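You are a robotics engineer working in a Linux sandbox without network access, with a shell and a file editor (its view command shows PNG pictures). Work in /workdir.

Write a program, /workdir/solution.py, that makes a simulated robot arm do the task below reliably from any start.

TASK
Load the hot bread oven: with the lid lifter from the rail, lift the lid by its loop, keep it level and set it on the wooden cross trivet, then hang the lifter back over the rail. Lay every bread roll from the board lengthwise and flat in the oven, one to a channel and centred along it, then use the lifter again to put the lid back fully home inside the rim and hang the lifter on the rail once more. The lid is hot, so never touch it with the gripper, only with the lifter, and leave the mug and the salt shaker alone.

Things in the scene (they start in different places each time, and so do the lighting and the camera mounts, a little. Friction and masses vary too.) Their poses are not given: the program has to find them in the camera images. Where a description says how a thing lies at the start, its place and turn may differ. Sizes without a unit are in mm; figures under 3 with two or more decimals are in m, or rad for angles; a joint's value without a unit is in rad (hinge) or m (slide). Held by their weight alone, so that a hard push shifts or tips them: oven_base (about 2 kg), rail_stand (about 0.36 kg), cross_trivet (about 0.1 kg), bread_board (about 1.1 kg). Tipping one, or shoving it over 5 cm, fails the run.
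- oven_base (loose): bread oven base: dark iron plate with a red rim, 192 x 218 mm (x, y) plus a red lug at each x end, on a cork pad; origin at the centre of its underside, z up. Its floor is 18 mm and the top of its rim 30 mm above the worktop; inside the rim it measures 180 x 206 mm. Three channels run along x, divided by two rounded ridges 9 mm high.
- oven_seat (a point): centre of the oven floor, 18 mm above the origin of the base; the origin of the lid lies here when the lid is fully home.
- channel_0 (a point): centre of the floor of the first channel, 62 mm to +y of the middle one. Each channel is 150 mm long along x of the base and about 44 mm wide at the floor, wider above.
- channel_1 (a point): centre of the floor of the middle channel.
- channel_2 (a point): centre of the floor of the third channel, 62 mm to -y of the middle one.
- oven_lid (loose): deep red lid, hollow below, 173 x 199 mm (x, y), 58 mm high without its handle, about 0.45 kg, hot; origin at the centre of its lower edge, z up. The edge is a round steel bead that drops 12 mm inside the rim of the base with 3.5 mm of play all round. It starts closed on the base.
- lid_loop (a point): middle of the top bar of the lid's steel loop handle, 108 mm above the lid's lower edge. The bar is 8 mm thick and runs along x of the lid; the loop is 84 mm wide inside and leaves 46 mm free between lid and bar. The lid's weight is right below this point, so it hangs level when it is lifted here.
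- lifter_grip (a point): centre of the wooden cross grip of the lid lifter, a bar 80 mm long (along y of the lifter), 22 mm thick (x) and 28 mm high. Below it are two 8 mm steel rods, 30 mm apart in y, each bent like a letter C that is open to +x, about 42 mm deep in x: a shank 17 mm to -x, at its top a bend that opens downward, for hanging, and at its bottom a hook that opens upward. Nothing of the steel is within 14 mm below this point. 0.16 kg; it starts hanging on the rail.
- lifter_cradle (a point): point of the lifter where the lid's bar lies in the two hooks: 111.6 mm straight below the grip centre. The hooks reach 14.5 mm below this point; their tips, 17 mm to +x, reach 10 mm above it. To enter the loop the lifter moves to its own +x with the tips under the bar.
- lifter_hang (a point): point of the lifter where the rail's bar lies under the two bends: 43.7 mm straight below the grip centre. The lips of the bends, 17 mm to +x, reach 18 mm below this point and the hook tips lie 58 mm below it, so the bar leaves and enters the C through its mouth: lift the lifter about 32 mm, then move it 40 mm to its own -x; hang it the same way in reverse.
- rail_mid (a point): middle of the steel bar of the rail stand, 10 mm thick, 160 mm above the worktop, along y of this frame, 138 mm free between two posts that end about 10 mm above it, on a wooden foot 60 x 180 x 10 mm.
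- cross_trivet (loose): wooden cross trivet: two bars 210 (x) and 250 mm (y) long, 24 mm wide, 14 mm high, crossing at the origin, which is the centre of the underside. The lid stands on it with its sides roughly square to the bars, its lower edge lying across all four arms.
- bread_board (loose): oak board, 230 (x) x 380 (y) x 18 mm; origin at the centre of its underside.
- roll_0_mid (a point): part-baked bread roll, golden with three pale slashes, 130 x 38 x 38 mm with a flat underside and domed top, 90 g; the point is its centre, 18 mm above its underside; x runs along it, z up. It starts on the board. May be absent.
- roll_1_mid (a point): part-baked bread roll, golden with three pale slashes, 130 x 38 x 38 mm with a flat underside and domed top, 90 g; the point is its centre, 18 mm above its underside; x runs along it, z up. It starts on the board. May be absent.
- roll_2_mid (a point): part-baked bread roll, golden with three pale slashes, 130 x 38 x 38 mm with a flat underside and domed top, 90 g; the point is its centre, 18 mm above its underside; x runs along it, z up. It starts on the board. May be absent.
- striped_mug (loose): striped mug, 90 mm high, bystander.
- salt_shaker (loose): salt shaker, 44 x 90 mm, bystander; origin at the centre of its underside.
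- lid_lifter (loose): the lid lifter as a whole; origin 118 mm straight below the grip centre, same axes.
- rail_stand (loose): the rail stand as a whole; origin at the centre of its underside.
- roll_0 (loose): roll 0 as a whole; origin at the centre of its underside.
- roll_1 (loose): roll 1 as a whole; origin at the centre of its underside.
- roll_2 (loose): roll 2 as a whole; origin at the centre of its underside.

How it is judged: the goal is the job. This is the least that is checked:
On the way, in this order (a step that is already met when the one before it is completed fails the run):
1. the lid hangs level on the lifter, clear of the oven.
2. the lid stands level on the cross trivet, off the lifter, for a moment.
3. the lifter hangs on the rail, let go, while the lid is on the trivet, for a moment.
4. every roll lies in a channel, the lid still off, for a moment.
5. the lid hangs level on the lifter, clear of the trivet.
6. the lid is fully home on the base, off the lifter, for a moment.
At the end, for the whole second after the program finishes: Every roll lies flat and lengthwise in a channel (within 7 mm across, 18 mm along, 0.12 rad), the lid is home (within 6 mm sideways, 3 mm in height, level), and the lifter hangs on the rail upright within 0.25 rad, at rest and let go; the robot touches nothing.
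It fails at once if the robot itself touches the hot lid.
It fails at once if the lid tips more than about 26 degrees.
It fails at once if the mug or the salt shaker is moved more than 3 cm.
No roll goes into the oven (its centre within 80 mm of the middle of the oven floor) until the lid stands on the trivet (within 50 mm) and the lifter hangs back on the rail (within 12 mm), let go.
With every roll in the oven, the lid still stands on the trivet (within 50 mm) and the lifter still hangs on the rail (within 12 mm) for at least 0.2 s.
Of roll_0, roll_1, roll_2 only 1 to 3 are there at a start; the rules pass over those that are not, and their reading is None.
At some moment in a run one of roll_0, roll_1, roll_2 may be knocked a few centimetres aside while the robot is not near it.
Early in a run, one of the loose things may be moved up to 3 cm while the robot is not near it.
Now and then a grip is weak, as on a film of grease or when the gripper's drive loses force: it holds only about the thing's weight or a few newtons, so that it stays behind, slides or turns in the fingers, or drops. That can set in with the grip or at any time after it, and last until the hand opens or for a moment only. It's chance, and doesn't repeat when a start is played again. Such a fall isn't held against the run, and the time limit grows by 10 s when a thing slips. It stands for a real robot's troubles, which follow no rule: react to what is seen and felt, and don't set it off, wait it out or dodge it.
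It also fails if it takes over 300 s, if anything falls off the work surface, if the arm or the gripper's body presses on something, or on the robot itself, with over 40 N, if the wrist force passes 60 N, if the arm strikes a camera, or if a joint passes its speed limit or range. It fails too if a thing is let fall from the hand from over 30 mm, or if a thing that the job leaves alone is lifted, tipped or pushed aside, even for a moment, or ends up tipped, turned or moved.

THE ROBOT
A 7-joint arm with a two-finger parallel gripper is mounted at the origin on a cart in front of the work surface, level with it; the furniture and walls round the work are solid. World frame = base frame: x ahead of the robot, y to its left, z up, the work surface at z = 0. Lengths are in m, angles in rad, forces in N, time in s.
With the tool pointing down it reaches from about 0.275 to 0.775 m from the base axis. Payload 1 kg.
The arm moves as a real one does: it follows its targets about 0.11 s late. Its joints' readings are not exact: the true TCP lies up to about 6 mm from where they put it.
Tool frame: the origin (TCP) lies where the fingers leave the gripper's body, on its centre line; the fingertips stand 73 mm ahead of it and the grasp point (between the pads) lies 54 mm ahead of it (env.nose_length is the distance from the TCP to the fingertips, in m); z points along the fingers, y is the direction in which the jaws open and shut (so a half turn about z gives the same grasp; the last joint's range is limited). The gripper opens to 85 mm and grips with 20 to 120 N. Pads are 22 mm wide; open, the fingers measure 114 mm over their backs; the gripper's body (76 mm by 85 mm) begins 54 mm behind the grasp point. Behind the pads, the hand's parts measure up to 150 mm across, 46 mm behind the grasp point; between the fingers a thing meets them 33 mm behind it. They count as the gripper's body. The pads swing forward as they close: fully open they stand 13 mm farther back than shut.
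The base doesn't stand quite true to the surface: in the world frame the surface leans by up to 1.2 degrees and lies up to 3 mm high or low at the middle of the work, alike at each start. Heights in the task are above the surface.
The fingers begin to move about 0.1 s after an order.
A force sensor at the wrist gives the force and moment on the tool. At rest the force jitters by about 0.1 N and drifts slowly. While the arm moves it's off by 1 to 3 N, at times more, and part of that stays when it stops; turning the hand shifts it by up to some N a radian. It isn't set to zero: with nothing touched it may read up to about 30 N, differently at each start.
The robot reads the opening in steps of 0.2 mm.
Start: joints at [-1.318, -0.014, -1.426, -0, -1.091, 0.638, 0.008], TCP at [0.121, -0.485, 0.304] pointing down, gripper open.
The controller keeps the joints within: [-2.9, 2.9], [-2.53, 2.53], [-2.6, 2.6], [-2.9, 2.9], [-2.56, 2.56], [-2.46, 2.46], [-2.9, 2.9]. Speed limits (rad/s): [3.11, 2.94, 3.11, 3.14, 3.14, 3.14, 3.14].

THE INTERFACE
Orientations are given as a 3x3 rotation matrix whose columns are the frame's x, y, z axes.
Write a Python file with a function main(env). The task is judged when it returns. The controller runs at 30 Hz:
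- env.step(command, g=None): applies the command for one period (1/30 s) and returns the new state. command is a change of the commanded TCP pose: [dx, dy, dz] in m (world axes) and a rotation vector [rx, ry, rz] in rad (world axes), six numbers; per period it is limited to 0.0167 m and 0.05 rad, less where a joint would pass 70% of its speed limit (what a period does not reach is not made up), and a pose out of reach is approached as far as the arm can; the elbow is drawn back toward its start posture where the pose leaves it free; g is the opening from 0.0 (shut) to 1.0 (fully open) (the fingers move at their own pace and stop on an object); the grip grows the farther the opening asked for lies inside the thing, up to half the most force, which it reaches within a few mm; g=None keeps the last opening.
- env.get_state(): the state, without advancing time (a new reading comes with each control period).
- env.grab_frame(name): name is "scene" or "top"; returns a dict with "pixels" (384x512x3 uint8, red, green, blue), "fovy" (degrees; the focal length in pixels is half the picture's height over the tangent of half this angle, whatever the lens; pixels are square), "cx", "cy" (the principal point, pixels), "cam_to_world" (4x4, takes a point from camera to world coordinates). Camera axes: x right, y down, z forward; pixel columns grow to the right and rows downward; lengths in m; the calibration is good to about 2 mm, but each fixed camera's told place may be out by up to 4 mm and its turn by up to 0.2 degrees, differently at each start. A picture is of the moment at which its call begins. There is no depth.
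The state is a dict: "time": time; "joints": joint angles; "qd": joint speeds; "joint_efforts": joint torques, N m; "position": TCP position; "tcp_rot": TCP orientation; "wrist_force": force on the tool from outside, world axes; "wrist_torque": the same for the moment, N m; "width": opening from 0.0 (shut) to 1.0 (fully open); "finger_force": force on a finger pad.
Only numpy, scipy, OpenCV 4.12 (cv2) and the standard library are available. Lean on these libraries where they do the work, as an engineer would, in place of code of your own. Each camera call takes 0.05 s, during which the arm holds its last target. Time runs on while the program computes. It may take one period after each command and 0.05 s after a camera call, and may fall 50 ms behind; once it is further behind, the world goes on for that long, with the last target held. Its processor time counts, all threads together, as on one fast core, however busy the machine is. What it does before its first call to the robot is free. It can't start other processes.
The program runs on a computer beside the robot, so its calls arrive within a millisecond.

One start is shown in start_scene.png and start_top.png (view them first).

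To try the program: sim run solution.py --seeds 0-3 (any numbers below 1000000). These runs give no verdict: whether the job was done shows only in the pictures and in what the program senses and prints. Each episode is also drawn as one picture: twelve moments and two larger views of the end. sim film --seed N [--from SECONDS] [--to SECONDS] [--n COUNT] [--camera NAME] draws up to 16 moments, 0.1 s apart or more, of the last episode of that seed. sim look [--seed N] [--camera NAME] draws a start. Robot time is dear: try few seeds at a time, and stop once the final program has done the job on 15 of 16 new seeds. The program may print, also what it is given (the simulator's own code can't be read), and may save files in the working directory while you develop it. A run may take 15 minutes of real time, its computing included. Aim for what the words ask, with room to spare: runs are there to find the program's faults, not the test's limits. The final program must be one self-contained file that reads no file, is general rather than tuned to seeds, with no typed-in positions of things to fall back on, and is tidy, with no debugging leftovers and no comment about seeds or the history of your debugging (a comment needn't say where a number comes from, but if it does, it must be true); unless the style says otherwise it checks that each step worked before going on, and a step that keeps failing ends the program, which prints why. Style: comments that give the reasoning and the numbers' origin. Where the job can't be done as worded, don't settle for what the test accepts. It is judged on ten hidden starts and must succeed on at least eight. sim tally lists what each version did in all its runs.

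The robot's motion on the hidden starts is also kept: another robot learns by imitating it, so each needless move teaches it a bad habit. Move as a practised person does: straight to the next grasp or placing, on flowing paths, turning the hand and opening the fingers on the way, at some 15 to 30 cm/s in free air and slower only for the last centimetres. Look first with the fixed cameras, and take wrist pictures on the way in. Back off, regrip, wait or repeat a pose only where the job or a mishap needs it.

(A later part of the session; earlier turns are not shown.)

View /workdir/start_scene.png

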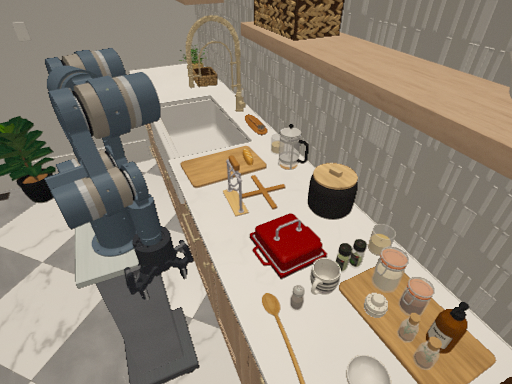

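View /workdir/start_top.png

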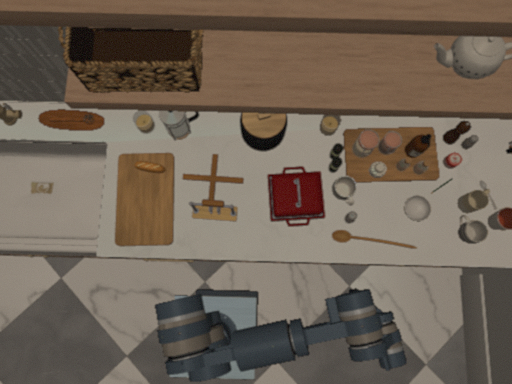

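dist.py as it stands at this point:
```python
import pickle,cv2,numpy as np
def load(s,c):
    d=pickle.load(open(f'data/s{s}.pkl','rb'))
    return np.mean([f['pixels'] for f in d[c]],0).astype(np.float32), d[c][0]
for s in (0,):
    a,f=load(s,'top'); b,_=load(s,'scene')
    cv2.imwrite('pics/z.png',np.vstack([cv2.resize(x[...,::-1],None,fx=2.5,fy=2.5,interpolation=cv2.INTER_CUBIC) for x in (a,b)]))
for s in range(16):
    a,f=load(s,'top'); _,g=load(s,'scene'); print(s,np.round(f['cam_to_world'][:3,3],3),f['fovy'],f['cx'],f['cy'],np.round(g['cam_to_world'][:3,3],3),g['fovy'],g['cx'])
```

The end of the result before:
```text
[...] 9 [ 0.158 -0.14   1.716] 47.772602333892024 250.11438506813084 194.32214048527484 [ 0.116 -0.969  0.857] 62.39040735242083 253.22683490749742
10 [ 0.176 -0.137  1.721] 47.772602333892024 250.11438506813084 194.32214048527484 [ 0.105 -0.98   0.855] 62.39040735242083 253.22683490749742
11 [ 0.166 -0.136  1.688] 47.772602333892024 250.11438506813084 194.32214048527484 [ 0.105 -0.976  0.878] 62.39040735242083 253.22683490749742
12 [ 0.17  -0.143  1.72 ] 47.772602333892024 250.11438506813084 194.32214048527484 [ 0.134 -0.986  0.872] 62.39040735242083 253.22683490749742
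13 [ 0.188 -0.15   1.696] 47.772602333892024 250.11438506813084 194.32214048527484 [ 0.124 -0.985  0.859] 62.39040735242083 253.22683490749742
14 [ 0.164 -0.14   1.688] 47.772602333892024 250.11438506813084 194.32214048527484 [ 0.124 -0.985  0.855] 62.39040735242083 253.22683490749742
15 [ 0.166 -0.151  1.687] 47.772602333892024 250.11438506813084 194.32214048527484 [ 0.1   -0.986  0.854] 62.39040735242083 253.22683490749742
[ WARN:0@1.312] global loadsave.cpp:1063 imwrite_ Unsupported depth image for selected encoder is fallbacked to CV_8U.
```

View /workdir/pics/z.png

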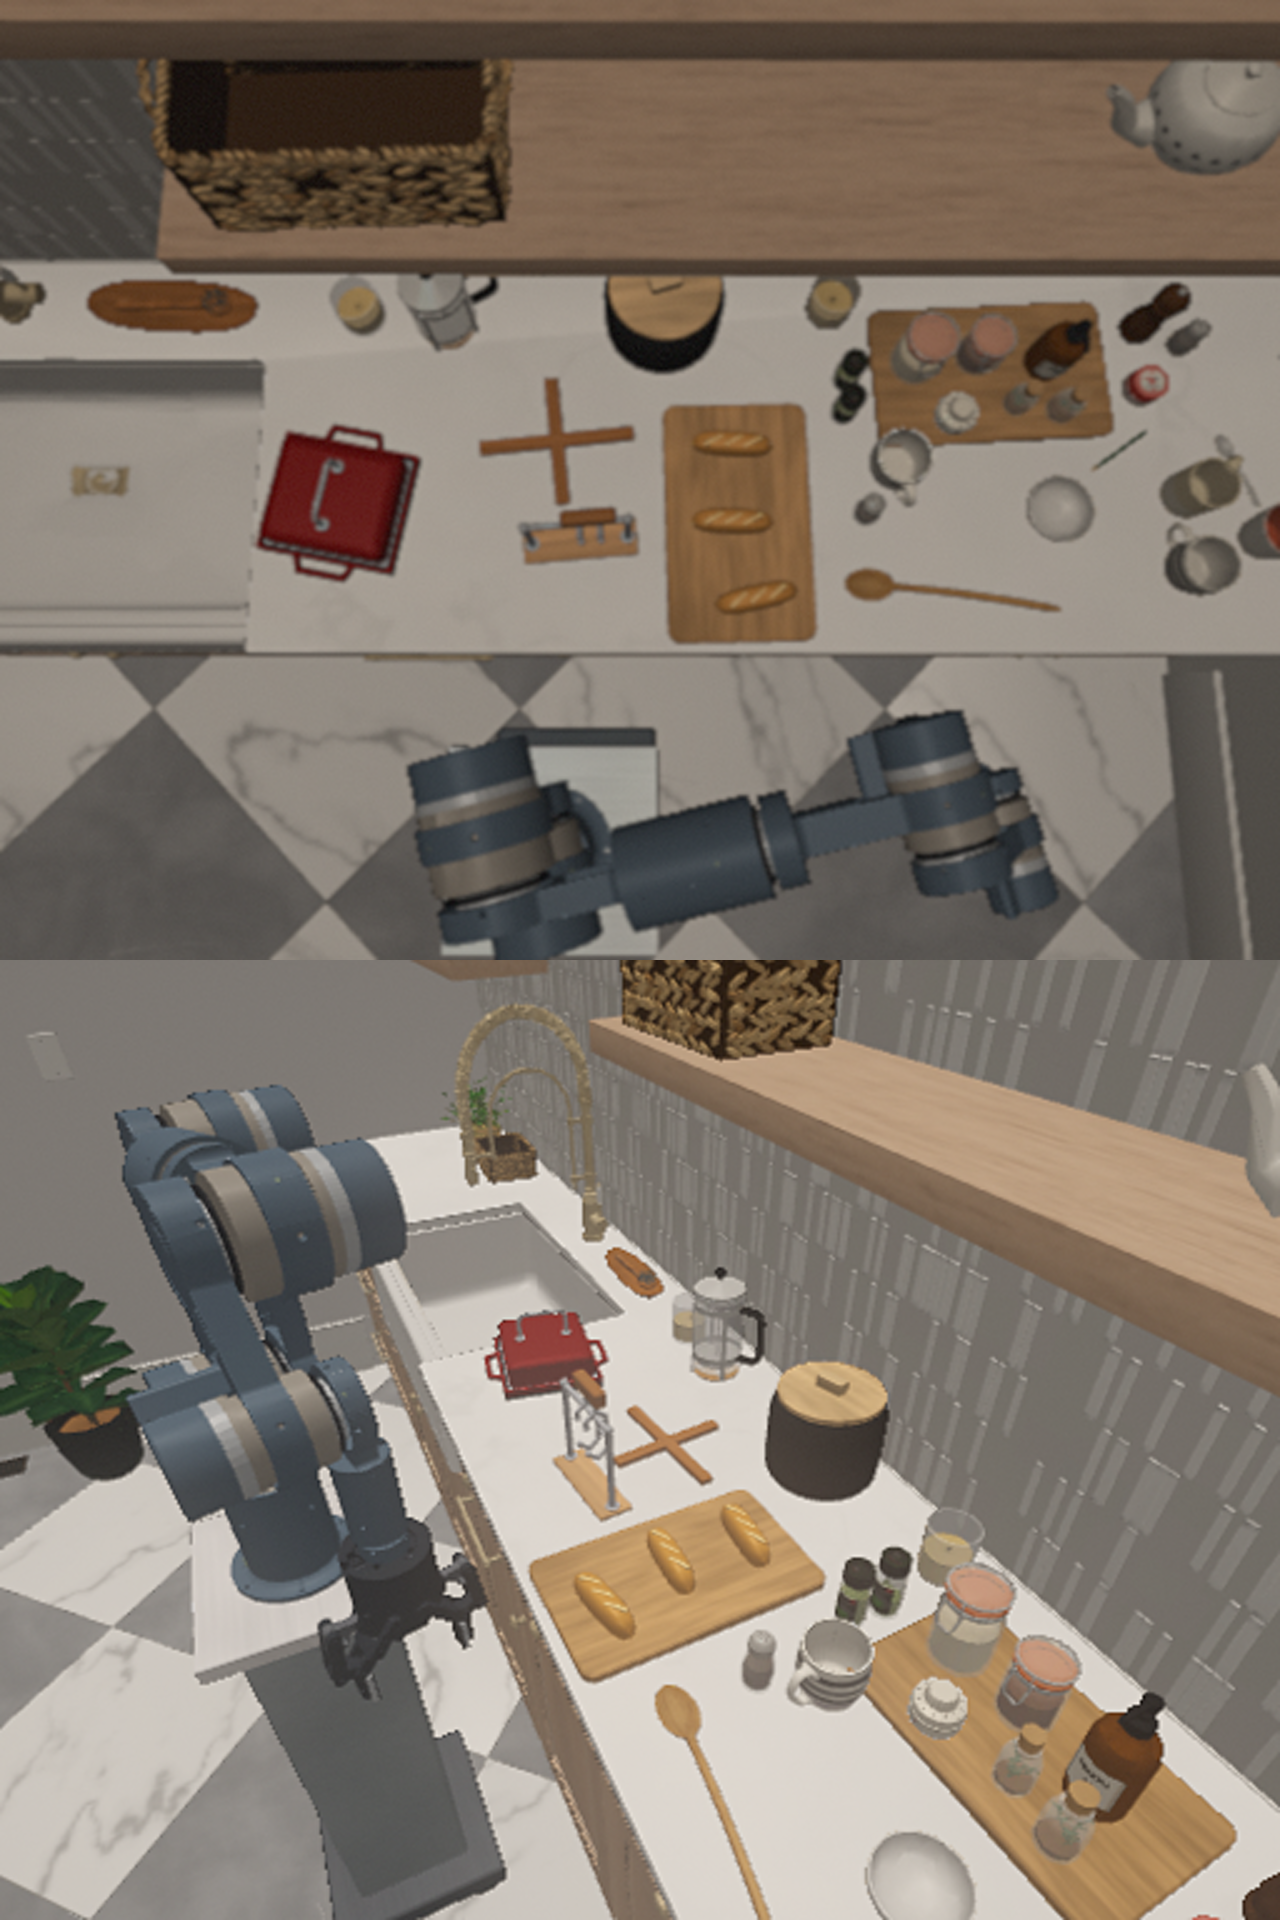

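```bash
cd /workdir; cat > vis.py <<'E'
import cv2
import numpy as np
from scipy.optimize import least_squares
from scipy.spatial.transform import Rotation

cv2.setNumThreads(1)
MM = 1e-3
UP = np.array([0.0, 0.0, 1.0])

def pose(xyz=(0, 0, 0), yaw=0.0, rotvec=None):
    T = np.eye(4)
    T[:3, :3] = cv2.Rodrigues(np.array((0, 0, yaw) if rotvec is None else rotvec, float))[0]
    T[:3, 3] = xyz
    return T
def apply(T, p): return np.asarray(p) @ T[:3, :3].T + T[:3, 3]
def yaw_of(T): return np.arctan2(T[1, 0], T[0, 0])
def wrap(a, period=2*np.pi): return (a + period / 2) % period - period / 2
inv=np.linalg.inv

# colour relative to the worktop's, for a face that looks up
MATERIALS = {"worktop": (1, 1, 1), "red": (.8, .14, .14), "steel": (.8, .8, .8), "iron": (.2, .2, .2),
             "teak": (.72, .45, .25), "grip": (.62, .4, .22), "beech": (.95, .75, .5), "oak": (.85, .65, .4), "crust": (1.05, .72, .3),
             "black": (.12,.12,.12), "rim": (.8,.14,.14)}
MATERIAL_ID = {m: i for i, m in enumerate(MATERIALS)}

def outline(sx, sy, z, corner=0.0):
    """Anticlockwise rectangle, with cut corners if asked."""
    x, y = sx / 2, sy / 2
    if not corner:
        return np.array([(x, -y, z), (x, y, z), (-x, y, z), (-x, -y, z)], float)
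    c = corner
    return np.array([(x, c - y, z), (x, y - c, z), (x - c, y, z), (c - x, y, z),
                     (-x, y - c, z), (-x, c - y, z), (c - x, -y, z), (x - c, -y, z)], float)
def disc(r, z, x=0, y=0, n=10):
    a=np.arange(n)*2*np.pi/n
    return np.c_[x+r*np.cos(a), y+r*np.sin(a), np.full(n,float(z))]

class Shape:
    def __init__(self):
        self.points = np.zeros((0, 3)); self.spans = []; self.material = np.zeros(0, int)
        self.radius = np.zeros(0); self.axis = np.zeros((0, 3)); self.centre = np.zeros((0, 3))
    def _add(self, material, pts, axis, radius):
        pts = np.asarray(pts, float) * MM
        self.spans.append(slice(len(self.points), len(self.points) + len(pts)))
        self.points = np.vstack([self.points, pts])
        self.material = np.append(self.material, MATERIAL_ID[material])
        self.radius = np.append(self.radius, radius * MM)
        self.axis = np.vstack([self.axis, axis / np.linalg.norm(axis)])
        self.centre = np.vstack([self.centre, pts.mean(0)])
        return self
    def face(self, material, pts):
        return self._add(material, pts, np.cross(pts, np.roll(pts, -1, 0)).sum(0), 0)
    def loft(self, material, *rings, cap=True):
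        for a, b in zip(rings, rings[1:]):
            for i in range(len(a)):
                self.face(material, [a[i - 1], a[i], b[i], b[i - 1]])
        return self.face(material, rings[-1]) if cap else self
    def box(self, material, sx, sy, z0, z1, corner=0.0, x=0, y=0):
        o=np.array([x,y,0])
        self.face(material, outline(sx, sy, z0, corner)[::-1]+o)
        return self.loft(material, outline(sx, sy, z0, corner)+o, outline(sx, sy, z1, corner)+o)
    def rod(self, material, radius, *pts):
        for a, b in zip(pts, pts[1:]):
            self._add(material, [a, b], np.subtract(b, a, dtype=float), radius)
        return self

def base_shape(lugx=119,lugy0=44,lugy1=37,lugz=25,lugr=4,z0=14,sx=192,sy=218):
    s = Shape().loft("iron", outline(sx, sy, 6), outline(sx, sy, z0), cap=False)
    s.loft("rim", outline(sx, sy, z0), outline(sx, sy, 30), outline(180, 206, 30), outline(180, 206, 18), cap=False)
    s.face("iron", outline(180, 206, 18))
    for k in (-1, 1):
        s.rod("rim", lugr, (98 * k, -lugy0, lugz), (lugx * k, -lugy1, lugz), (lugx * k, lugy1, lugz), (98 * k, lugy0, lugz))
    return s
def lid_shape(wx=166,wy=192,c=6,zs=48,inset=16,bead=3,hx=46,hx2=34,hz=98,fl=10,taper=0):
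    s = Shape()
    ring = outline(173-2*bead, 199-2*bead, bead)
    s.rod("steel", bead, *ring, ring[0])
    s.loft("red", outline(wx, wy, 2*bead, c), outline(wx, wy, 12, c), outline(wx-taper, wy-taper, zs, c),
           outline(wx-taper - inset*.3, wy-taper - inset*.3, zs+(58-zs)*.7, c), outline(wx-taper - inset, wy-taper - inset, 58, c))
    s.rod("steel", 4, (-hx, 0, 60), (-hx, 0, hz), (-hx2, 0, 108), (hx2, 0, 108), (hx, 0, hz), (hx, 0, 60))
    for k in (-1, 1):
        s.face("steel", disc(fl, 60, x=hx * k))
    return s
def rail_shape(py=75,pr=6,fl=12,top=165):
    s = Shape().box("beech", 60, 180, 0, 10)
    for k in (-1, 1):
        s.face("steel", disc(fl, 12, y=py * k))
        s.rod("steel", pr, *[(0, py * k, z) for z in (17, 70, 120, top)])
    return s.rod("steel", 5, (0, -py, 160), (0, py, 160))
def lifter_shape(apex=-32,sh=-46,lo=-108,c=2):
    s = Shape().box("grip", 22, 80, -14, 14, c)
    for y in (-15, 15):
        s.rod("steel", 4, (0, y, -18), (0, y, apex), (17, y, sh), (17, y, -58))
        s.rod("steel", 4, (0, y, apex), (-17, y, sh), (-17, y, lo), (0, y, -122), (17, y, -106))
    return s
def trivet_shape():
    return Shape().box("teak", 210, 24, 0, 14).box("teak", 24, 250, 0, 14)
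def board_shape(c=12):
    return Shape().box("oak", 230, 380, 0, 18, c)
def roll_shape(e=2.6):
    a = (np.arange(12)+.5) * np.pi / 6
    x, y = (np.sign(v) * np.abs(v) ** (2 / e) for v in (np.cos(a), np.sin(a)))
    return Shape().loft("crust", *[np.c_[sx * x, sy * y, np.full(12, z)]
                                   for sx, sy, z in ((58, 14, 0), (67, 19.5, 15), (58, 15, 30), (36, 6, 38))])

class Camera:
    def __init__(self, frame, table):
        self.told = inv(table) @ np.asarray(frame["cam_to_world"])
        self.focal = frame["pixels"].shape[0] / 2 / np.tan(np.radians(frame["fovy"]) / 2)
        self.centre = np.array([frame["cx"], frame["cy"]])
        self.correct(np.zeros(6))
    def correct(self, d):
        self.pose = self.told @ pose(d[:3], rotvec=d[3:])
    def project(self, points):
        p = (points - self.pose[:3, 3]) @ self.pose[:3, :3]
        return p[..., :2] / p[..., 2:] * self.focal + self.centre, p[..., 2]

SUB = 4
def parts_of(cam, shape, T, corner):
    """Drawing list of visible parts"""
    uv, depth = cam.project(apply(T, shape.points))
    q = np.rint((((uv - corner) + 0.5) * SUB - 0.5) * 16).astype(np.int32)
    centre = apply(T, shape.centre)
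    axis = shape.axis @ T[:3, :3].T
    eye = cam.pose[:3, 3] - centre
    dist = np.linalg.norm(eye, axis=1)
    eye /= dist[:, None]
    facing = (axis * eye).sum(1)
    rod = shape.radius > 0
    normal = np.where(rod[:, None], 0.8*(eye - facing[:, None] * axis), axis)
    width = np.rint(2 * shape.radius * cam.focal * SUB / -((centre-cam.pose[:3,3])@-cam.pose[:3,2])-0.7).astype(int)
    shown = np.flatnonzero(rod | (facing > 0))
    return [(centre[i, 2], q[shape.spans[i]], width[i] if rod[i] else 0, shape.material[i], normal[i]) for i in shown]

def paint(canvas, parts, colours):
    for i in sorted(range(len(parts)), key=lambda i: parts[i][0]):
        _, q, width, _, _ = parts[i]
        if width:
            cv2.line(canvas, q[0].tolist(), q[1].tolist(), colours[i], int(width), 8, 4)
        else:
            cv2.fillConvexPoly(canvas, q, colours[i], 8, 4)
    return canvas

class Patch:
    """The part of one picture round one thing"""
    def __init__(self, cam, image, own, others, margin=5, hidden=None):
        self.cam = cam
        uv = np.vstack([cam.project(apply(T, s.points))[0] for s, T in own])
        lo = np.clip(np.floor(uv.min(0)).astype(int) - margin - 3, 0, np.array(image.shape[1::-1]) - 8)
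        hi = np.clip(np.ceil(uv.max(0)).astype(int) + margin + 4, lo + 8, image.shape[1::-1])
        self.corner, self.size = lo, tuple((hi - lo).tolist())
        self.big = (self.size[1] * SUB, self.size[0] * SUB)
        self.image = image[lo[1]:hi[1], lo[0]:hi[0]]
        top = np.array(self.size) * SUB * 16
        self.rest = [p for s, T in others for p in parts_of(cam, s, T, lo) if (p[1].max(0) > -100).all() and (p[1].min(0) < top + 100).all()]
        parts = self.parts(own)
        self.own = cv2.resize(paint(np.zeros(self.big, np.uint8), parts, [255] * len(parts)), self.size, interpolation=cv2.INTER_AREA) > 0
        near = cv2.dilate(self.own.astype(np.uint8), cv2.getStructuringElement(cv2.MORPH_ELLIPSE, (2 * margin + 1,) * 2))
        self.use = near > 0
        if hidden is not None:
            self.use &= ~hidden[lo[1]:hi[1], lo[0]:hi[0]]
        self.weight = np.ones(self.use.sum(), np.float32)
    def parts(self, things):
        return [p for s, T in things for p in parts_of(self.cam, s, T, self.corner)]
    def soften(self, a, blur):
        return cv2.GaussianBlur(a, (0, 0), blur)[self.use] if blur else a[self.use]
    @staticmethod
    def basis(parts):
        B = np.zeros((len(parts) + 1, len(MATERIALS), 4), np.float32)
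        B[0, 0, 0] = 1
        B[np.arange(1, len(B)), [p[3] for p in parts]] = np.c_[np.ones(len(parts)), np.array([p[4] for p in parts]) - UP]
        return B.reshape(len(B), -1)
    def shade(self, own, blur):
        """Least-squares colours"""
        parts = self.rest + self.parts(own)
        B = self.basis(parts)
        cols = np.flatnonzero(B.any(0))
        labels = paint(np.zeros(self.big, np.uint16), parts, range(1, len(B)))
        A = cv2.resize(B[:, cols][labels], self.size, interpolation=cv2.INTER_AREA)
        self.seen = self.soften(self.image, blur)
        A = self.soften(A, np.hypot(blur, self.cam.blur))
        self.colours = PRIOR_COLOURS.copy()
        for _ in range(3):
            e = self.seen - A @ self.colours[cols]
            w = 1 / (1 + (e * e).sum(1) / (0.3 if _ == 0 else 0.2) ** 2) ** 2
            Aw = A * w[:, None]
            self.colours[cols] = np.linalg.solve(Aw.T @ A + 1.0 * np.eye(len(cols)), Aw.T @ self.seen + 1.0 * PRIOR_COLOURS[cols])
        self.A = A
    def render(self, own, blur, full=False):
        parts = self.rest + self.parts(own)
        c = np.clip(self.basis(parts) @ self.colours * 160, 0, 255).tolist()
        canvas = np.empty(self.big + (3,), np.uint8)
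        cv2.rectangle(canvas, (0, 0), self.big[::-1], c[0], -1)
        small = cv2.resize(paint(canvas, parts, c[1:]), self.size, interpolation=cv2.INTER_AREA).astype(np.float32) / 160
        if full: return cv2.GaussianBlur(small,(0,0),self.cam.blur)
        return self.soften(small, np.hypot(blur, self.cam.blur))

PRIOR_COLOURS = np.array([[c, (0, 0, 0), (0, 0, 0), np.multiply(c, 0.45)] for c in MATERIALS.values()], np.float32).reshape(-1, 3)

def fit(views, model, x0, steps, others, prior=None, blurs=(1.5, 0.7, 0), iters=3):
    """views: (cam,image,hidden); model(x)->[(shape,T)]"""
    x0=np.array(x0,float); x = x0.copy(); steps=np.array(steps,float)
    P = np.diag(1 / np.square(prior if prior is not None else steps * 20))
    for blur in blurs:
        patches = [Patch(c, im, model(x), others, int(3 + 1.5 * blur), h) for c, im, h in views]
        patches = [p for p in patches if p.use.sum() > 20]
        Js = []
        moved = [(model(x + d), model(x - d)) for d in np.diag(steps)]
        for p in patches:
            p.shade(model(x), blur)
            Js.append(np.stack([(p.render(a, blur) - p.render(b, blur)).ravel() / (2 * s) for (a, b), s in zip(moved, steps)], 1))
        for it in range(iters):
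            H, g = P.copy(), P @ (x0 - x)
            own = model(x)
            for p, J in zip(patches, Js):
                e = p.seen - p.render(own, blur)
                p.err = e
                w = np.repeat(1 / (1 + (e * e).sum(1) / 0.25 ** 2)**2, 3) / 0.15 ** 2
                Jw = J * w[:, None]
                H += Jw.T @ J; g += Jw.T @ e.ravel()
            dx = np.linalg.solve(H, g)
            x += dx
            if np.abs(dx / steps).max() < 0.05: break
    return x, np.sqrt(np.diag(inv(H))), patches

CELL = 0.005
GRID_X, GRID_Y = np.arange(0.15, 0.80, CELL), np.arange(-0.70, 0.70, CELL)
def plan_view(cam, image, z):
    pts = np.stack([*np.meshgrid(GRID_X, GRID_Y, indexing="ij"), np.full((len(GRID_X), len(GRID_Y)), z)], -1)
    return cv2.remap(image, cam.project(pts)[0].astype(np.float32), None, cv2.INTER_LINEAR)
def balance(cam, pixels):
    flat = plan_view(cam, pixels, 0)[20:100, 60:220].reshape(-1, 3).astype(np.float32)
    pale = flat[flat.min(1) > np.percentile(flat.min(1), 55)]
    return np.median(pale, 0)
def redness(im):
    return np.clip((im[..., 0] - 2.0 * im[..., 1]) / (im[...,0]+.1) * 5, 0, 1)
def woodness(im):
    return np.clip(((im[..., 0] - im[..., 2]) / (im[..., 0] + .1) - .12) * 6, 0, 1) * (1 - redness(im))
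def match(score, rects, border=0.015, yaws=np.arange(-np.pi/2, np.pi/2, np.pi/30)):
    r = int((np.hypot(*np.max(rects,0)) / 2 + border) / CELL) + 1
    X, Y = np.meshgrid(*[np.arange(-r, r + 1) * CELL] * 2, indexing="ij")
    reach = np.hypot(*np.meshgrid(GRID_X, GRID_Y, indexing="ij")) < 0.72
    best = (-1,)
    for yaw in yaws:
        u, v = np.abs(X * np.cos(yaw) + Y * np.sin(yaw)), np.abs(Y * np.cos(yaw) - X * np.sin(yaw))
        d = np.min([np.maximum(u - sx / 2, v - sy / 2) for sx, sy in rects], 0)
        inside, ring = d < 0, (d > CELL/2) & (d < border)
        k = (inside / inside.sum() - ring / ring.sum()).astype(np.float32)
        m = cv2.filter2D(score, -1, k, borderType=cv2.BORDER_CONSTANT) * reach
        _, top, _, (j, i) = cv2.minMaxLoc(m)
        best = max(best, (top, GRID_X[i], GRID_Y[j], yaw))
    return best
E
cat > t1.py <<'E'
from vis import *
import pickle,time,sys
TABLE=np.eye(4)
def load(s,table=TABLE,n=1):
    d=pickle.load(open(f'data/s{s}.pkl','rb'))
    V={}
    for c in('top','scene'):
        cam=Camera(d[c][0],table); cam.blur={'top':.75,'scene':.35}[c]
        px=np.mean([f['pixels'] for f in d[c][:n]],0).astype(np.float32)
        V[c]=(cam,px/balance(cam,px),None)
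    return V
def detect(V):
    cam,im,_=V['top']
    o=match(redness(plan_view(cam,im,.05)),[(.19,.215)])
    w=woodness(plan_view(cam,im,.012))
    t=match(w,[(.21,.024),(.024,.25)],.025)
    b=match(w,[(.23,.38)])
    r=match(w,[(.06,.18)])
    return o,t,b,r
if __name__=='__main__':
  for s in range(16):
    V=load(s); t0=time.process_time()
    r=detect(V); print(s,*[np.round(x,2) for x in r],round(time.process_time()-t0,2))
E
OMP_NUM_THREADS=1 python3 t1.py
```

```text
0 [ 0.74  0.53  0.34 -0.21] [0.86 0.63 0.   0.1 ] [ 0.99  0.5  -0.29 -1.57] [ 0.58  0.47 -0.04  0.1 ] 1.65
1 [ 0.74  0.45  0.3  -0.  ] [ 0.77  0.62  0.   -0.  ] [ 0.96  0.5  -0.28 -1.57] [ 0.59  0.48 -0.02 -0.1 ] 1.68
2 [ 0.75  0.53  0.28 -0.21] [ 0.78  0.6   0.   -0.  ] [ 0.94  0.51 -0.27  1.47] [ 0.62  0.46 -0.01  0.1 ] 1.66
3 [ 0.72  0.46 -0.3   0.1 ] [ 0.76  0.59 -0.03 -0.  ] [0.94 0.48 0.29 1.47] [ 0.59  0.46 -0.01 -0.1 ] 1.74
4 [ 0.75  0.47  0.26 -0.21] [ 0.79  0.62  0.03 -0.  ] [ 0.97  0.52 -0.25 -1.57] [0.56 0.48 0.04 0.1 ] 1.7
5 [ 0.76  0.44 -0.28 -0.1 ] [ 0.76  0.63 -0.04 -0.  ] [0.93 0.58 0.33 1.36] [ 0.62  0.49 -0.02 -0.  ] 1.79
6 [ 0.66  0.44  0.38 -1.57] [ 0.83  0.62 -0.01 -0.  ] [ 0.93  0.52 -0.3   1.47] [0.55 0.45 0.02 0.1 ] 1.66
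7 [ 0.76  0.49 -0.31 -0.1 ] [ 0.76  0.61 -0.02 -0.1 ] [ 0.92  0.57  0.33 -1.47] [ 0.61  0.47 -0.01  0.1 ] 1.9
8 [0.74 0.5  0.3  0.1 ] [ 0.83  0.58  0.01 -0.1 ] [ 0.99  0.5  -0.27 -1.57] [ 0.61  0.43  0.04 -0.1 ] 1.68
9 [ 0.75  0.53 -0.3   0.1 ] [ 0.76  0.59 -0.03 -0.1 ] [ 0.98  0.54  0.31 -1.47] [ 0.57  0.45  0.   -0.1 ] 1.6
10 [ 0.3   0.47  0.3  -0.1 ] [ 0.8   0.61  0.06 -0.  ] [ 0.97  0.53 -0.29 -1.47] [ 0.55  0.47  0.07 -0.21] 1.71
11 [ 0.74  0.42  0.24 -0.21] [ 0.68  0.62 -0.01  0.1 ] [ 0.96  0.49 -0.28  1.47] [ 0.59  0.48 -0.03  0.1 ] 1.81
12 [ 0.73  0.44 -0.27 -0.1 ] [ 0.84  0.63 -0.07 -0.1 ] [0.98 0.55 0.3  1.47] [ 0.61  0.43  0.04 -0.1 ] 1.62
13 [ 0.45  0.46 -0.23 -0.1 ] [ 0.84  0.63 -0.03 -0.1 ] [0.98 0.53 0.33 1.47] [ 0.61  0.46 -0.02 -0.  ] 1.66
14 [ 0.74  0.53 -0.31  0.1 ] [ 0.7   0.56 -0.04  0.1 ] [0.9  0.53 0.3  1.47] [ 0.57  0.42 -0.06 -0.1 ] 1.9
15 [0.59 0.48 0.37 1.36] [ 0.75  0.61  0.06 -0.  ] [ 0.98  0.51 -0.31 -1.57] [ 0.52  0.41 -0.23 -1.57] 1.72
```

```bash
cd /workdir; python3 - <<'E'
s=open('vis.py').read()
i=s.index('CELL = 0.005')
s=s[:i]+'''
from scipy import fft
CELL = 0.008
GRID = np.stack(np.meshgrid(np.arange(96) * CELL + 0.12, (np.arange(180) - 90) * CELL, indexing="ij"), -1)
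IN_REACH = (np.linalg.norm(GRID, axis=2) < 0.75) & (GRID[..., 0] > 0.27)
YAWS = np.arange(-18, 18) * np.pi / 36
def plan_view(cam, image, z):
    uv = cam.project(np.dstack([GRID, np.full(GRID.shape[:2], z)]))[0]
    return cv2.remap(image, uv.astype(np.float32), None, cv2.INTER_LINEAR)
def balance(cam, pixels):
    flat = plan_view(cam, pixels, 0)[IN_REACH].astype(np.float32)
    return np.median(flat[flat.min(1) > np.median(flat.min(1))], 0)
def redness(im):
    return np.clip((im[..., 0] - 1.5 * im[..., 1]) / (im[...,0]+.1) * 6, 0, 1) * (im[...,1] < im[...,2]*1.25+.03)
def woodness(im):
    return np.clip(((im[..., 1] - im[..., 2]) / (im[..., 1] + .1) - .06) * 8, 0, 1)
def templates(rects, border=0.02):
    X, Y = np.meshgrid(*[fft.fftfreq(n) * n * CELL for n in GRID.shape[:2]], indexing="ij")
    out = []
    for yaw in YAWS:
        u, v = np.abs(X * np.cos(yaw) + Y * np.sin(yaw)), np.abs(Y * np.cos(yaw) - X * np.sin(yaw))
        d = np.min([np.maximum(u - sx / 2, v - sy / 2) for sx, sy in rects], 0)
        inside, ring = np.clip(0.5 - d / CELL, 0, 1), np.clip(1 - np.abs(2 * (d - CELL / 2) / border - 1), 0, 1)
        out.append(inside / inside.sum() - ring / ring.sum())
    return fft.rfft2(np.array(out, np.float32))
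def match(score, template, where=IN_REACH):
    m = fft.irfft2(template * fft.rfft2(score.astype(np.float32))) * where
    k, i, j = np.unravel_index(m.argmax(), m.shape)
    return m[k, i, j], *GRID[i, j], YAWS[k]
'''
open('vis.py','w').write(s)
s=open('t1.py').read()
i=s.index('def detect'); j=s.index("if __name__")
s=s[:i]+'''TO=templates([(.186,.212),(.24,.07)]);TT=templates([(.21,.024),(.024,.25)]);TB=templates([(.23,.38)]);TR=templates([(.06,.18)])
def detect(V):
    cam,im,_=V['top']
    o=match(redness(plan_view(cam,im,.04)),TO)
    w=woodness(plan_view(cam,im,.012))
    b=match(w,TB)
    far=np.linalg.norm(GRID-b[1:3],axis=2)>.17
    t=match(w,TT,IN_REACH&far)
    r=match(w,TR,IN_REACH&far&(np.linalg.norm(GRID-t[1:3],axis=2)>.1))
    return o,t,b,r
'''+s[j:]
open('t1.py','w').write(s)
E
export OMP_NUM_THREADS=1; python3 t1.py
cat > t2.py <<'E'
from t1 import *
BASE,LID,RAIL,LIFTER,TRIVET,BOARD,ROLL=base_shape(),lid_shape(),rail_shape(),lifter_shape(),trivet_shape(),board_shape(),roll_shape()
def flat(x,z=0): return pose((x[0],x[1],z),x[2])
def oven(x,B=None,L=None): return [(B or BASE,flat(x)),(L or LID,flat(x,.018))]
def hung(x,R=None,L=None): 
    T=flat(x); return [(R or RAIL,T),(L or LIFTER,T@pose((0,x[3],.16),np.pi)@pose(rotvec=(0,x[4],0))@pose((0,0,.0437)))]
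ST=[.002,.002,.02]
def show(patches,own,k=6):
    out=[]
    for p in patches:
        r=p.render(own,0,True); e=np.abs(r-p.image)*2*p.use[...,None]
        out.append(cv2.resize(np.hstack([p.image,r,e]),None,fx=k,fy=k,interpolation=cv2.INTER_NEAREST)[...,::-1]*200)
    return out
def tile(ims,name):
    W=max(i.shape[1] for i in ims)
    cv2.imwrite(name,np.clip(np.vstack([np.pad(i,((0,4),(0,W-i.shape[1]),(0,0))) for i in ims]),0,255).astype(np.uint8))
def allfit(V,verbose=False):
    o,t,b,r=[np.array(x[1:]) for x in detect(V)]
    r=np.r_[r,0,0]
    M={'oven':oven,'trivet':lambda x:[(TRIVET,flat(x))],'board':lambda x:[(BOARD,flat(x))],'rail':hung}
    X={'oven':o,'trivet':t,'board':b,'rail':r}
    def others(n): return [q for k in M if k!=n for q in M[k](X[k])]
    p=Patch(*V['top'][:2],hung(r),others('rail'),8); p.shade(hung(r),1.5)
    ys=np.arange(-.05,.051,.01); cost=[np.sum((p.render(hung([*r[:3],y,0]),1.5)-p.seen)**2) for y in ys]
    r[3]=ys[np.argmin(cost)]
    res={};ims=[]
    for c in ('top','scene'):
      for n in ('rail','trivet','oven','board'):
        t0=time.process_time()
        x,sd,P=fit([V[c]],M[n],X[n],ST+[.002,.04] if n=='rail' else ST,others(n),prior=[.02,.02,.2,.03,.03] if n=='rail' else None)
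        res[c,n]=x; X[n]=x
        if verbose: print(c,n,np.round(x,4),np.round(sd,4),round(time.process_time()-t0,3)); ims+=show(P,M[n](x),4)
    return res,ims
if __name__=='__main__':
    res,ims=allfit(load(int(sys.argv[1])),True)
    tile([ims[i] for i in (0,4,1,5,2,6)],'pics/z.png')
E
python3 t2.py 5
```

View /workdir/pics/z.png

```text
0 [ 0.77  0.53  0.34 -0.17] [0.75 0.63 0.   0.09] [ 0.97  0.5  -0.29 -1.57] [ 0.62  0.47 -0.04  0.09] 0.02
1 [0.76 0.45 0.3  0.  ] [0.79 0.62 0.   0.  ] [ 0.95  0.5  -0.28 -1.57] [ 0.6   0.48 -0.02 -0.09] 0.02
2 [ 0.78  0.53  0.27 -0.17] [0.78 0.6  0.   0.  ] [ 0.97  0.51 -0.27  1.48] [ 0.65  0.46 -0.02  0.09] 0.02
3 [ 0.77  0.46 -0.3   0.  ] [ 0.73  0.58 -0.03  0.  ] [0.96 0.47 0.28 1.48] [ 0.63  0.46 -0.02 -0.09] 0.02
4 [ 0.8   0.47  0.26 -0.17] [0.74 0.62 0.02 0.  ] [ 0.96  0.51 -0.25 -1.57] [0.62 0.48 0.03 0.  ] 0.02
5 [ 0.82  0.44 -0.28 -0.09] [ 0.71  0.62 -0.04  0.  ] [0.98 0.58 0.32 1.4 ] [ 0.62  0.49 -0.03  0.  ] 0.03
6 [ 0.73  0.45  0.36 -0.09] [ 0.8   0.62 -0.01  0.  ] [ 0.96  0.51 -0.3   1.48] [0.6  0.45 0.02 0.09] 0.02
7 [ 0.81  0.49 -0.31 -0.09] [ 0.69  0.61 -0.02 -0.09] [ 0.96  0.57  0.33 -1.48] [ 0.67  0.47 -0.02  0.17] 0.02
8 [0.79 0.5  0.3  0.09] [ 0.72  0.58  0.01 -0.09] [ 0.97  0.5  -0.27 -1.57] [ 0.64  0.43  0.04 -0.09] 0.02
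9 [ 0.79  0.53 -0.3   0.09] [ 0.7   0.58 -0.02 -0.17] [ 0.97  0.54  0.3  -1.48] [ 0.67  0.45  0.   -0.17] 0.02
10 [ 0.71  0.47  0.3  -0.17] [0.66 0.61 0.06 0.  ] [ 0.95  0.53 -0.3  -1.48] [ 0.59  0.47  0.06 -0.17] 0.02
11 [ 0.78  0.42  0.24 -0.17] [ 0.68  0.62 -0.02  0.  ] [ 0.97  0.49 -0.28  1.48] [ 0.59  0.48 -0.03  0.09] 0.02
12 [ 0.78  0.44 -0.27 -0.17] [ 0.73  0.62 -0.07 -0.09] [0.98 0.54 0.3  1.48] [ 0.66  0.42  0.04 -0.09] 0.02
13 [ 0.75  0.46 -0.24 -0.09] [ 0.72  0.62 -0.03 -0.09] [0.98 0.53 0.33 1.48] [ 0.67  0.46 -0.02  0.  ] 0.02
14 [ 0.77  0.53 -0.31  0.17] [ 0.69  0.56 -0.04  0.  ] [0.97 0.53 0.3  1.48] [ 0.6   0.42 -0.06 -0.17] 0.02
15 [ 0.74  0.49  0.36 -0.17] [0.69 0.61 0.06 0.  ] [ 0.95  0.5  -0.31 -1.57] [ 0.56  0.47  0.02 -0.09] 0.02
top rail [ 0.4849 -0.0258 -0.0205 -0.0122  0.0706] [0.0002 0.0002 0.0032 0.0005 0.006 ] 0.051
top trivet [ 0.6259 -0.0428 -0.023 ] [0.0001 0.0001 0.0013] 0.049
top oven [ 0.4434 -0.2824 -0.0898] [0.0001 0.0001 0.0012] 0.061
top board [0.5721 0.3216 1.3919] [0.0001 0.0001 0.001 ] 0.05
scene rail [ 0.481  -0.0259 -0.0295 -0.0113  0.0115] [0.0001 0.0004 0.0016 0.0004 0.0044] 0.065
scene trivet [ 0.6236 -0.0414 -0.0166] [0.0002 0.0002 0.0019] 0.043
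scene oven [ 0.4424 -0.2832 -0.0811] [0.0001 0.0001 0.0008] 0.176
scene board [0.569  0.3301 1.3996] [0.0002 0.0002 0.0018] 0.043
```

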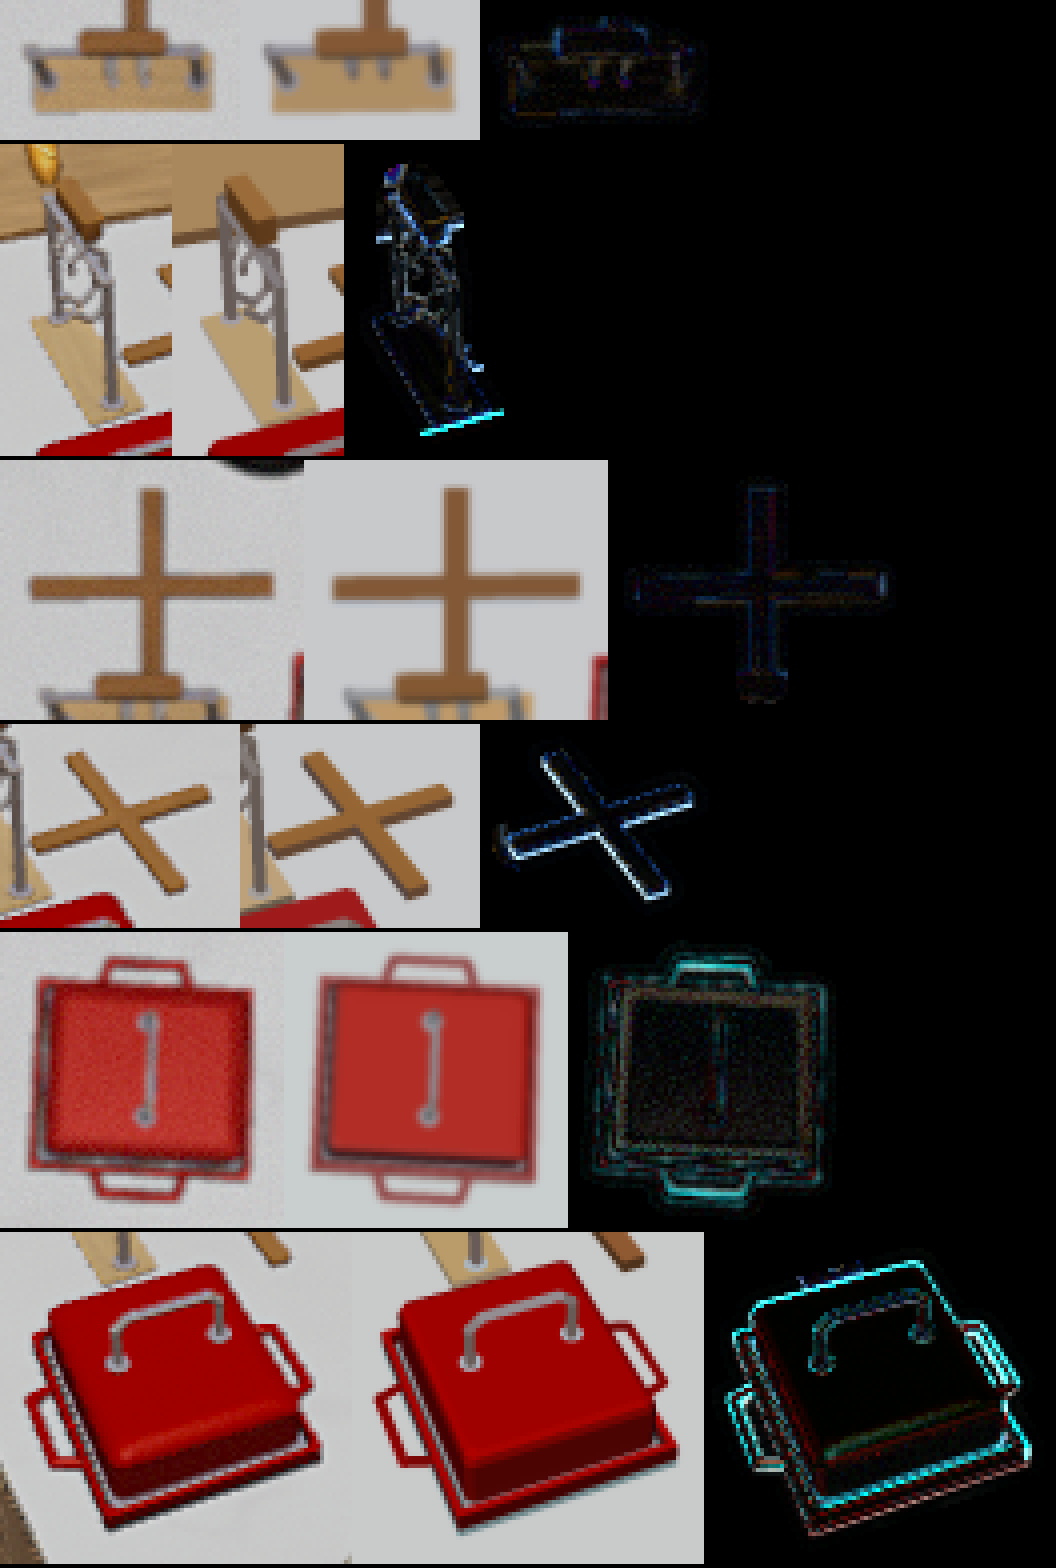

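```bash
cd /workdir; export OMP_NUM_THREADS=1; python3 - <<'E'
s=open('vis.py').read()
s=s.replace('''def base_shape(lugx=119,lugy0=44,lugy1=37,lugz=25,lugr=4,z0=14,sx=192,sy=218):
    s = Shape().loft("iron", outline(sx, sy, 6), outline(sx, sy, z0), cap=False)''','''def base_shape(lugx=119,lugy0=44,lugy1=37,lugz=25,lugr=5,z0=18,sx=192,sy=218,sunk=10):
    s = Shape().loft("iron", outline(sx, sy, sunk), outline(sx, sy, z0), cap=False)''')
s=s.replace('top=165):','top=165,sunk=6,sx=60,sy=180):').replace('box("beech", 60, 180, 0, 10)','box("beech", sx, sy, sunk, 10)')
s=s.replace('def trivet_shape():','def trivet_shape(sunk=6,w=24,lx=210,ly=250):').replace('box("teak", 210, 24, 0, 14).box("teak", 24, 250, 0, 14)','box("teak", lx, w, sunk, 14).box("teak", w, ly, sunk, 14)')
s=s.replace('def board_shape(c=12):','def board_shape(c=12,sunk=6,sx=230,sy=380):').replace('230, 380, 0, 18, c','sx, sy, sunk, 18, c')
s=s.replace('lo=-108,c=2):','lo=-108,c=2,gx=22,gy=80,gz=14,tip=-106,lip=-58):').replace('"grip", 22, 80, -14, 14, c','"grip", gx, gy, -gz, gz, c').replace('(17, y, -58)','(17, y, lip)').replace('(17, y, -106)','(17, y, tip)')
open('vis.py','w').write(s)
E
cat > tune.py <<'E'
from t2 import *
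import inspect
from multiprocessing import Pool
def defaults(f): return {k:v.default for k,v in inspect.signature(f).parameters.items()}
seeds=[0,3,5,7,11,12,9,2]
D=[]
for s in seeds:
    V=load(s,n=4); res,_=allfit(V); D.append((V,res))
M={'oven':oven,'trivet':lambda x,T=None:[(T or TRIVET,flat(x))],'board':lambda x,B=None:[(B or BOARD,flat(x))],'rail':hung}
F={'oven':(base_shape,lid_shape),'trivet':(trivet_shape,),'board':(board_shape,),'rail':(rail_shape,lifter_shape)}
def job(n):
    par=[defaults(f) for f in F[n]]
    for rnd,step in enumerate((2,2,1,1,.5)):
        sh=[f(**p) for f,p in zip(F[n],par)]
        PP=[]
        for V,res in D:
            for c in V:
                oth=[q for k in M if k!=n for q in M[k](res[c,k])]
                x,_,P=fit([V[c]],lambda x:M[n](x,*sh),res[c,n],ST+[.002,.04] if n=='rail' else ST,oth,blurs=(.6,))
                res[c,n]=x; PP.append((P[0],x))
        def cost(par):
            sh=[f(**p) for f,p in zip(F[n],par)]; t=0
            for p,x in PP:
                e=((p.render(M[n](x,*sh),.6)-p.seen)**2).sum(1); t+=(e/(1+e/.25**2)).sum()
            return t
        best=cost(par)
        for p in par:
            for k in p:
                for sg in (1,-1):
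                    moved=False
                    while True:
                        p[k]+=sg*step
                        c=cost(par) if not (k=='c' and p[k]<=0) else 1e9
                        if c<best-1e-3: best=c; moved=True
                        else: p[k]-=sg*step; break
                    if moved: break
    return n,best,par
with Pool(4) as P:
    for r in P.map(job,list(F)): print(r)
E
time python3 tune.py
```

```text
('oven', np.float32(201.98895), [{'lugx': 116.5, 'lugy0': 43.0, 'lugy1': 36.0, 'lugz': 21.5, 'lugr': 5.0, 'z0': 15.0, 'sx': 189.0, 'sy': 215.5, 'sunk': 9.5}, {'wx': 163.5, 'wy': 189.0, 'c': 8.0, 'zs': 39.5, 'inset': 23.0, 'bead': 4.0, 'hx': 46.0, 'hx2': 38.0, 'hz': 100.0, 'fl': 10.5, 'taper': -2.0}])
('trivet', np.float32(33.27105), [{'sunk': 6.0, 'w': 21.5, 'lx': 208.0, 'ly': 247.5}])
('board', np.float32(400.47485), [{'c': 13.0, 'sunk': 6.0, 'sx': 229.0, 'sy': 379.5}])
('rail', np.float32(66.26084), [{'py': 75.0, 'pr': 6.0, 'fl': 11.0, 'top': 165.0, 'sunk': 6.0, 'sx': 58.0, 'sy': 179.5}, {'apex': -35.0, 'sh': -45.5, 'lo': -107.5, 'c': 4.0, 'gx': 19.0, 'gy': 78.5, 'gz': 10.0, 'tip': -109.5, 'lip': -58.0}])

real	0m13.850s
user	0m21.761s
sys	0m3.480s
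```

```bash
cd /workdir; export OMP_NUM_THREADS=1; cat > probe2.py <<'E'
import sys; sys.path.insert(0,'/workdir')
import numpy as np, pickle, cv2
from t1 import *
def down(yaw):
    c,s=np.cos(yaw),np.sin(yaw)
    return np.array([[c,s,0],[s,-c,0],[0,0,-1.]])
def main(env):
    s=env.get_state(); log=[];shots=[]
    def shot(tag):
        shots.append(dict(tag=tag,state=env.get_state(),**{n:env.grab_frame(n) for n in('top','scene')}))
    shot('start')
    V={}
    for c in('top','scene'):
        cam=Camera(shots[0][c],np.eye(4)); px=shots[0][c]['pixels'].astype(np.float32); V[c]=(cam,px/balance(cam,px),None)
    o,t,b,r=detect(V)
    P=[s['position'].copy(),np.array(s['tcp_rot'])]
    def step(p,R,g=None):
        st=env.step(np.r_[p-P[0],cv2.Rodrigues(R@P[1].T)[0].ravel()],g); P[:]=[p.copy(),R]
        log.append(dict(st,cmd=p.copy(),cmdR=R,g=g)); return st
    def go(p,yaw,g=None,v=.25):
        p=np.array(p,float);p0,R0=P; w=cv2.Rodrigues(down(yaw)@R0.T)[0].ravel()
        n=int(max(np.linalg.norm(p-p0)/v,np.linalg.norm(w)/.8,.3)*1.5*30)
        for i in range(1,n+1):
            u=i/n;u=u*u*(3-2*u); step(p0+(p-p0)*u,cv2.Rodrigues(w*u)[0]@R0,g)
    def hold(n,g=None):
        for _ in range(n): st=step(*P,g)
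        return st
    if o[2]>0: spots=[(.37,-.33,.018),(.55,-.33,.018),(t[1],t[2],.014),(.35,0,0),(.64,.27,0)]
    else: spots=[(.63,-.25,0),(t[1],t[2],.014),(.35,0,0),(.35,.33,0),(.68,.27,.018)]
    for k,(x,y,h) in enumerate(spots):
        yaw=(0,np.pi/2*0-1.2)[k%2] if h else 0
        go((x,y,.30),yaw,1.0); hold(8); shot('high')
        go((x,y,.16),yaw,0.6); hold(8); shot('mid')
        go((x,y,h+.0726+.016),yaw,0.); hold(12)
        f0=np.mean([hold(1)['wrist_force'] for _ in range(5)],0)
        for i in range(100):
            st=step(P[0]-[0,0,.0003],P[1])
            if st['wrist_force'][2]-f0[2]>4: break
        st=hold(6); shot('touch')
        print('touch',np.round(st['position'],4),'surf',round(st['position'][2]-.0726-h,4),'cmd',np.round(P[0],4),'F',np.round(st['wrist_force']-f0,1))
        go((x,y,.30),yaw)
    key='%08d'%int(abs(shots[0]['top']['cam_to_world'][0,3])*1e8)
    pickle.dump(dict(log=log,shots=shots),open(f'data/k{key}.pkl','wb'))
    print('KEY',key)
E
cat > ren.py <<'E'
import sys,re,os
seed=None
for l in sys.stdin:
    m=re.match(r'seed (\d+):',l)
    if m: seed=m.group(1)
    m=re.search(r'KEY (\d+)',l)
    if m: os.rename(f'data/k{m.group(1)}.pkl',f'data/{sys.argv[1]}{seed}.pkl')
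    else: print(l,end='')
E
time sim run probe2.py --seeds 1,5 | python3 ren.py c
```

```text
seed 1: ran (38.57 s)
  peaks (forces smoothed over 0.04 s; joint_speed as a share of its limit): {'wrist_N': 24.03, 'joint_speed': 0.28}
  printed:
    touch [ 0.3703 -0.3301  0.0932] surf 0.0026 cmd [ 0.37   -0.33    0.0916] F [-2.4  2.1 15.3]
    touch [ 0.5498 -0.3301  0.0955] surf 0.0049 cmd [ 0.55   -0.33    0.0937] F [-1.8  2.2 11.2]
    touch [ 6.243e-01 -1.000e-04  9.440e-02] surf 0.0078 cmd [0.624  0.     0.0921] F [-3.   0.7 15.7]
    touch [ 3.501e-01 -3.000e-04  7.660e-02] surf 0.004 cmd [0.35   0.     0.0751] F [-3.2  0.8 24. ]
    touch [0.6408 0.2701 0.083 ] surf 0.0104 cmd [0.64   0.27   0.0799] F [-2.9 -0.8 16.9]
seed 5: stopped at 33.38 s: the arm or the gripper's body pressed on something with over 40 N (arm wrist1 on shelf_r0_c0) (33.38 s)
  peaks (forces smoothed over 0.04 s; joint_speed as a share of its limit): {'wrist_N': 24.24, 'joint_speed': 0.31}
  printed:
    touch [ 0.6306 -0.2504  0.0789] surf 0.0063 cmd [ 0.63   -0.25    0.0763] F [-1.9  1.1 14.6]
    touch [ 0.6239 -0.0404  0.0941] surf 0.0075 cmd [ 0.624  -0.04    0.0921] F [-1.7  0.6 14.6]
    touch [ 0.3501 -0.      0.0766] surf 0.004 cmd [0.35   0.     0.0751] F [-3.6  0.8 23.8]
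    touch [0.3502 0.3299 0.0798] surf 0.0072 cmd [0.35   0.33   0.0781] F [-2.9 -1.5 17.5]
seed 1 drawn, picture: /workdir/pics/film_20_1.png
seed 5 drawn, picture: /workdir/pics/film_20_5.png
2 run

real	1m18.523s
user	0m0.067s
sys	0m0.013s
```

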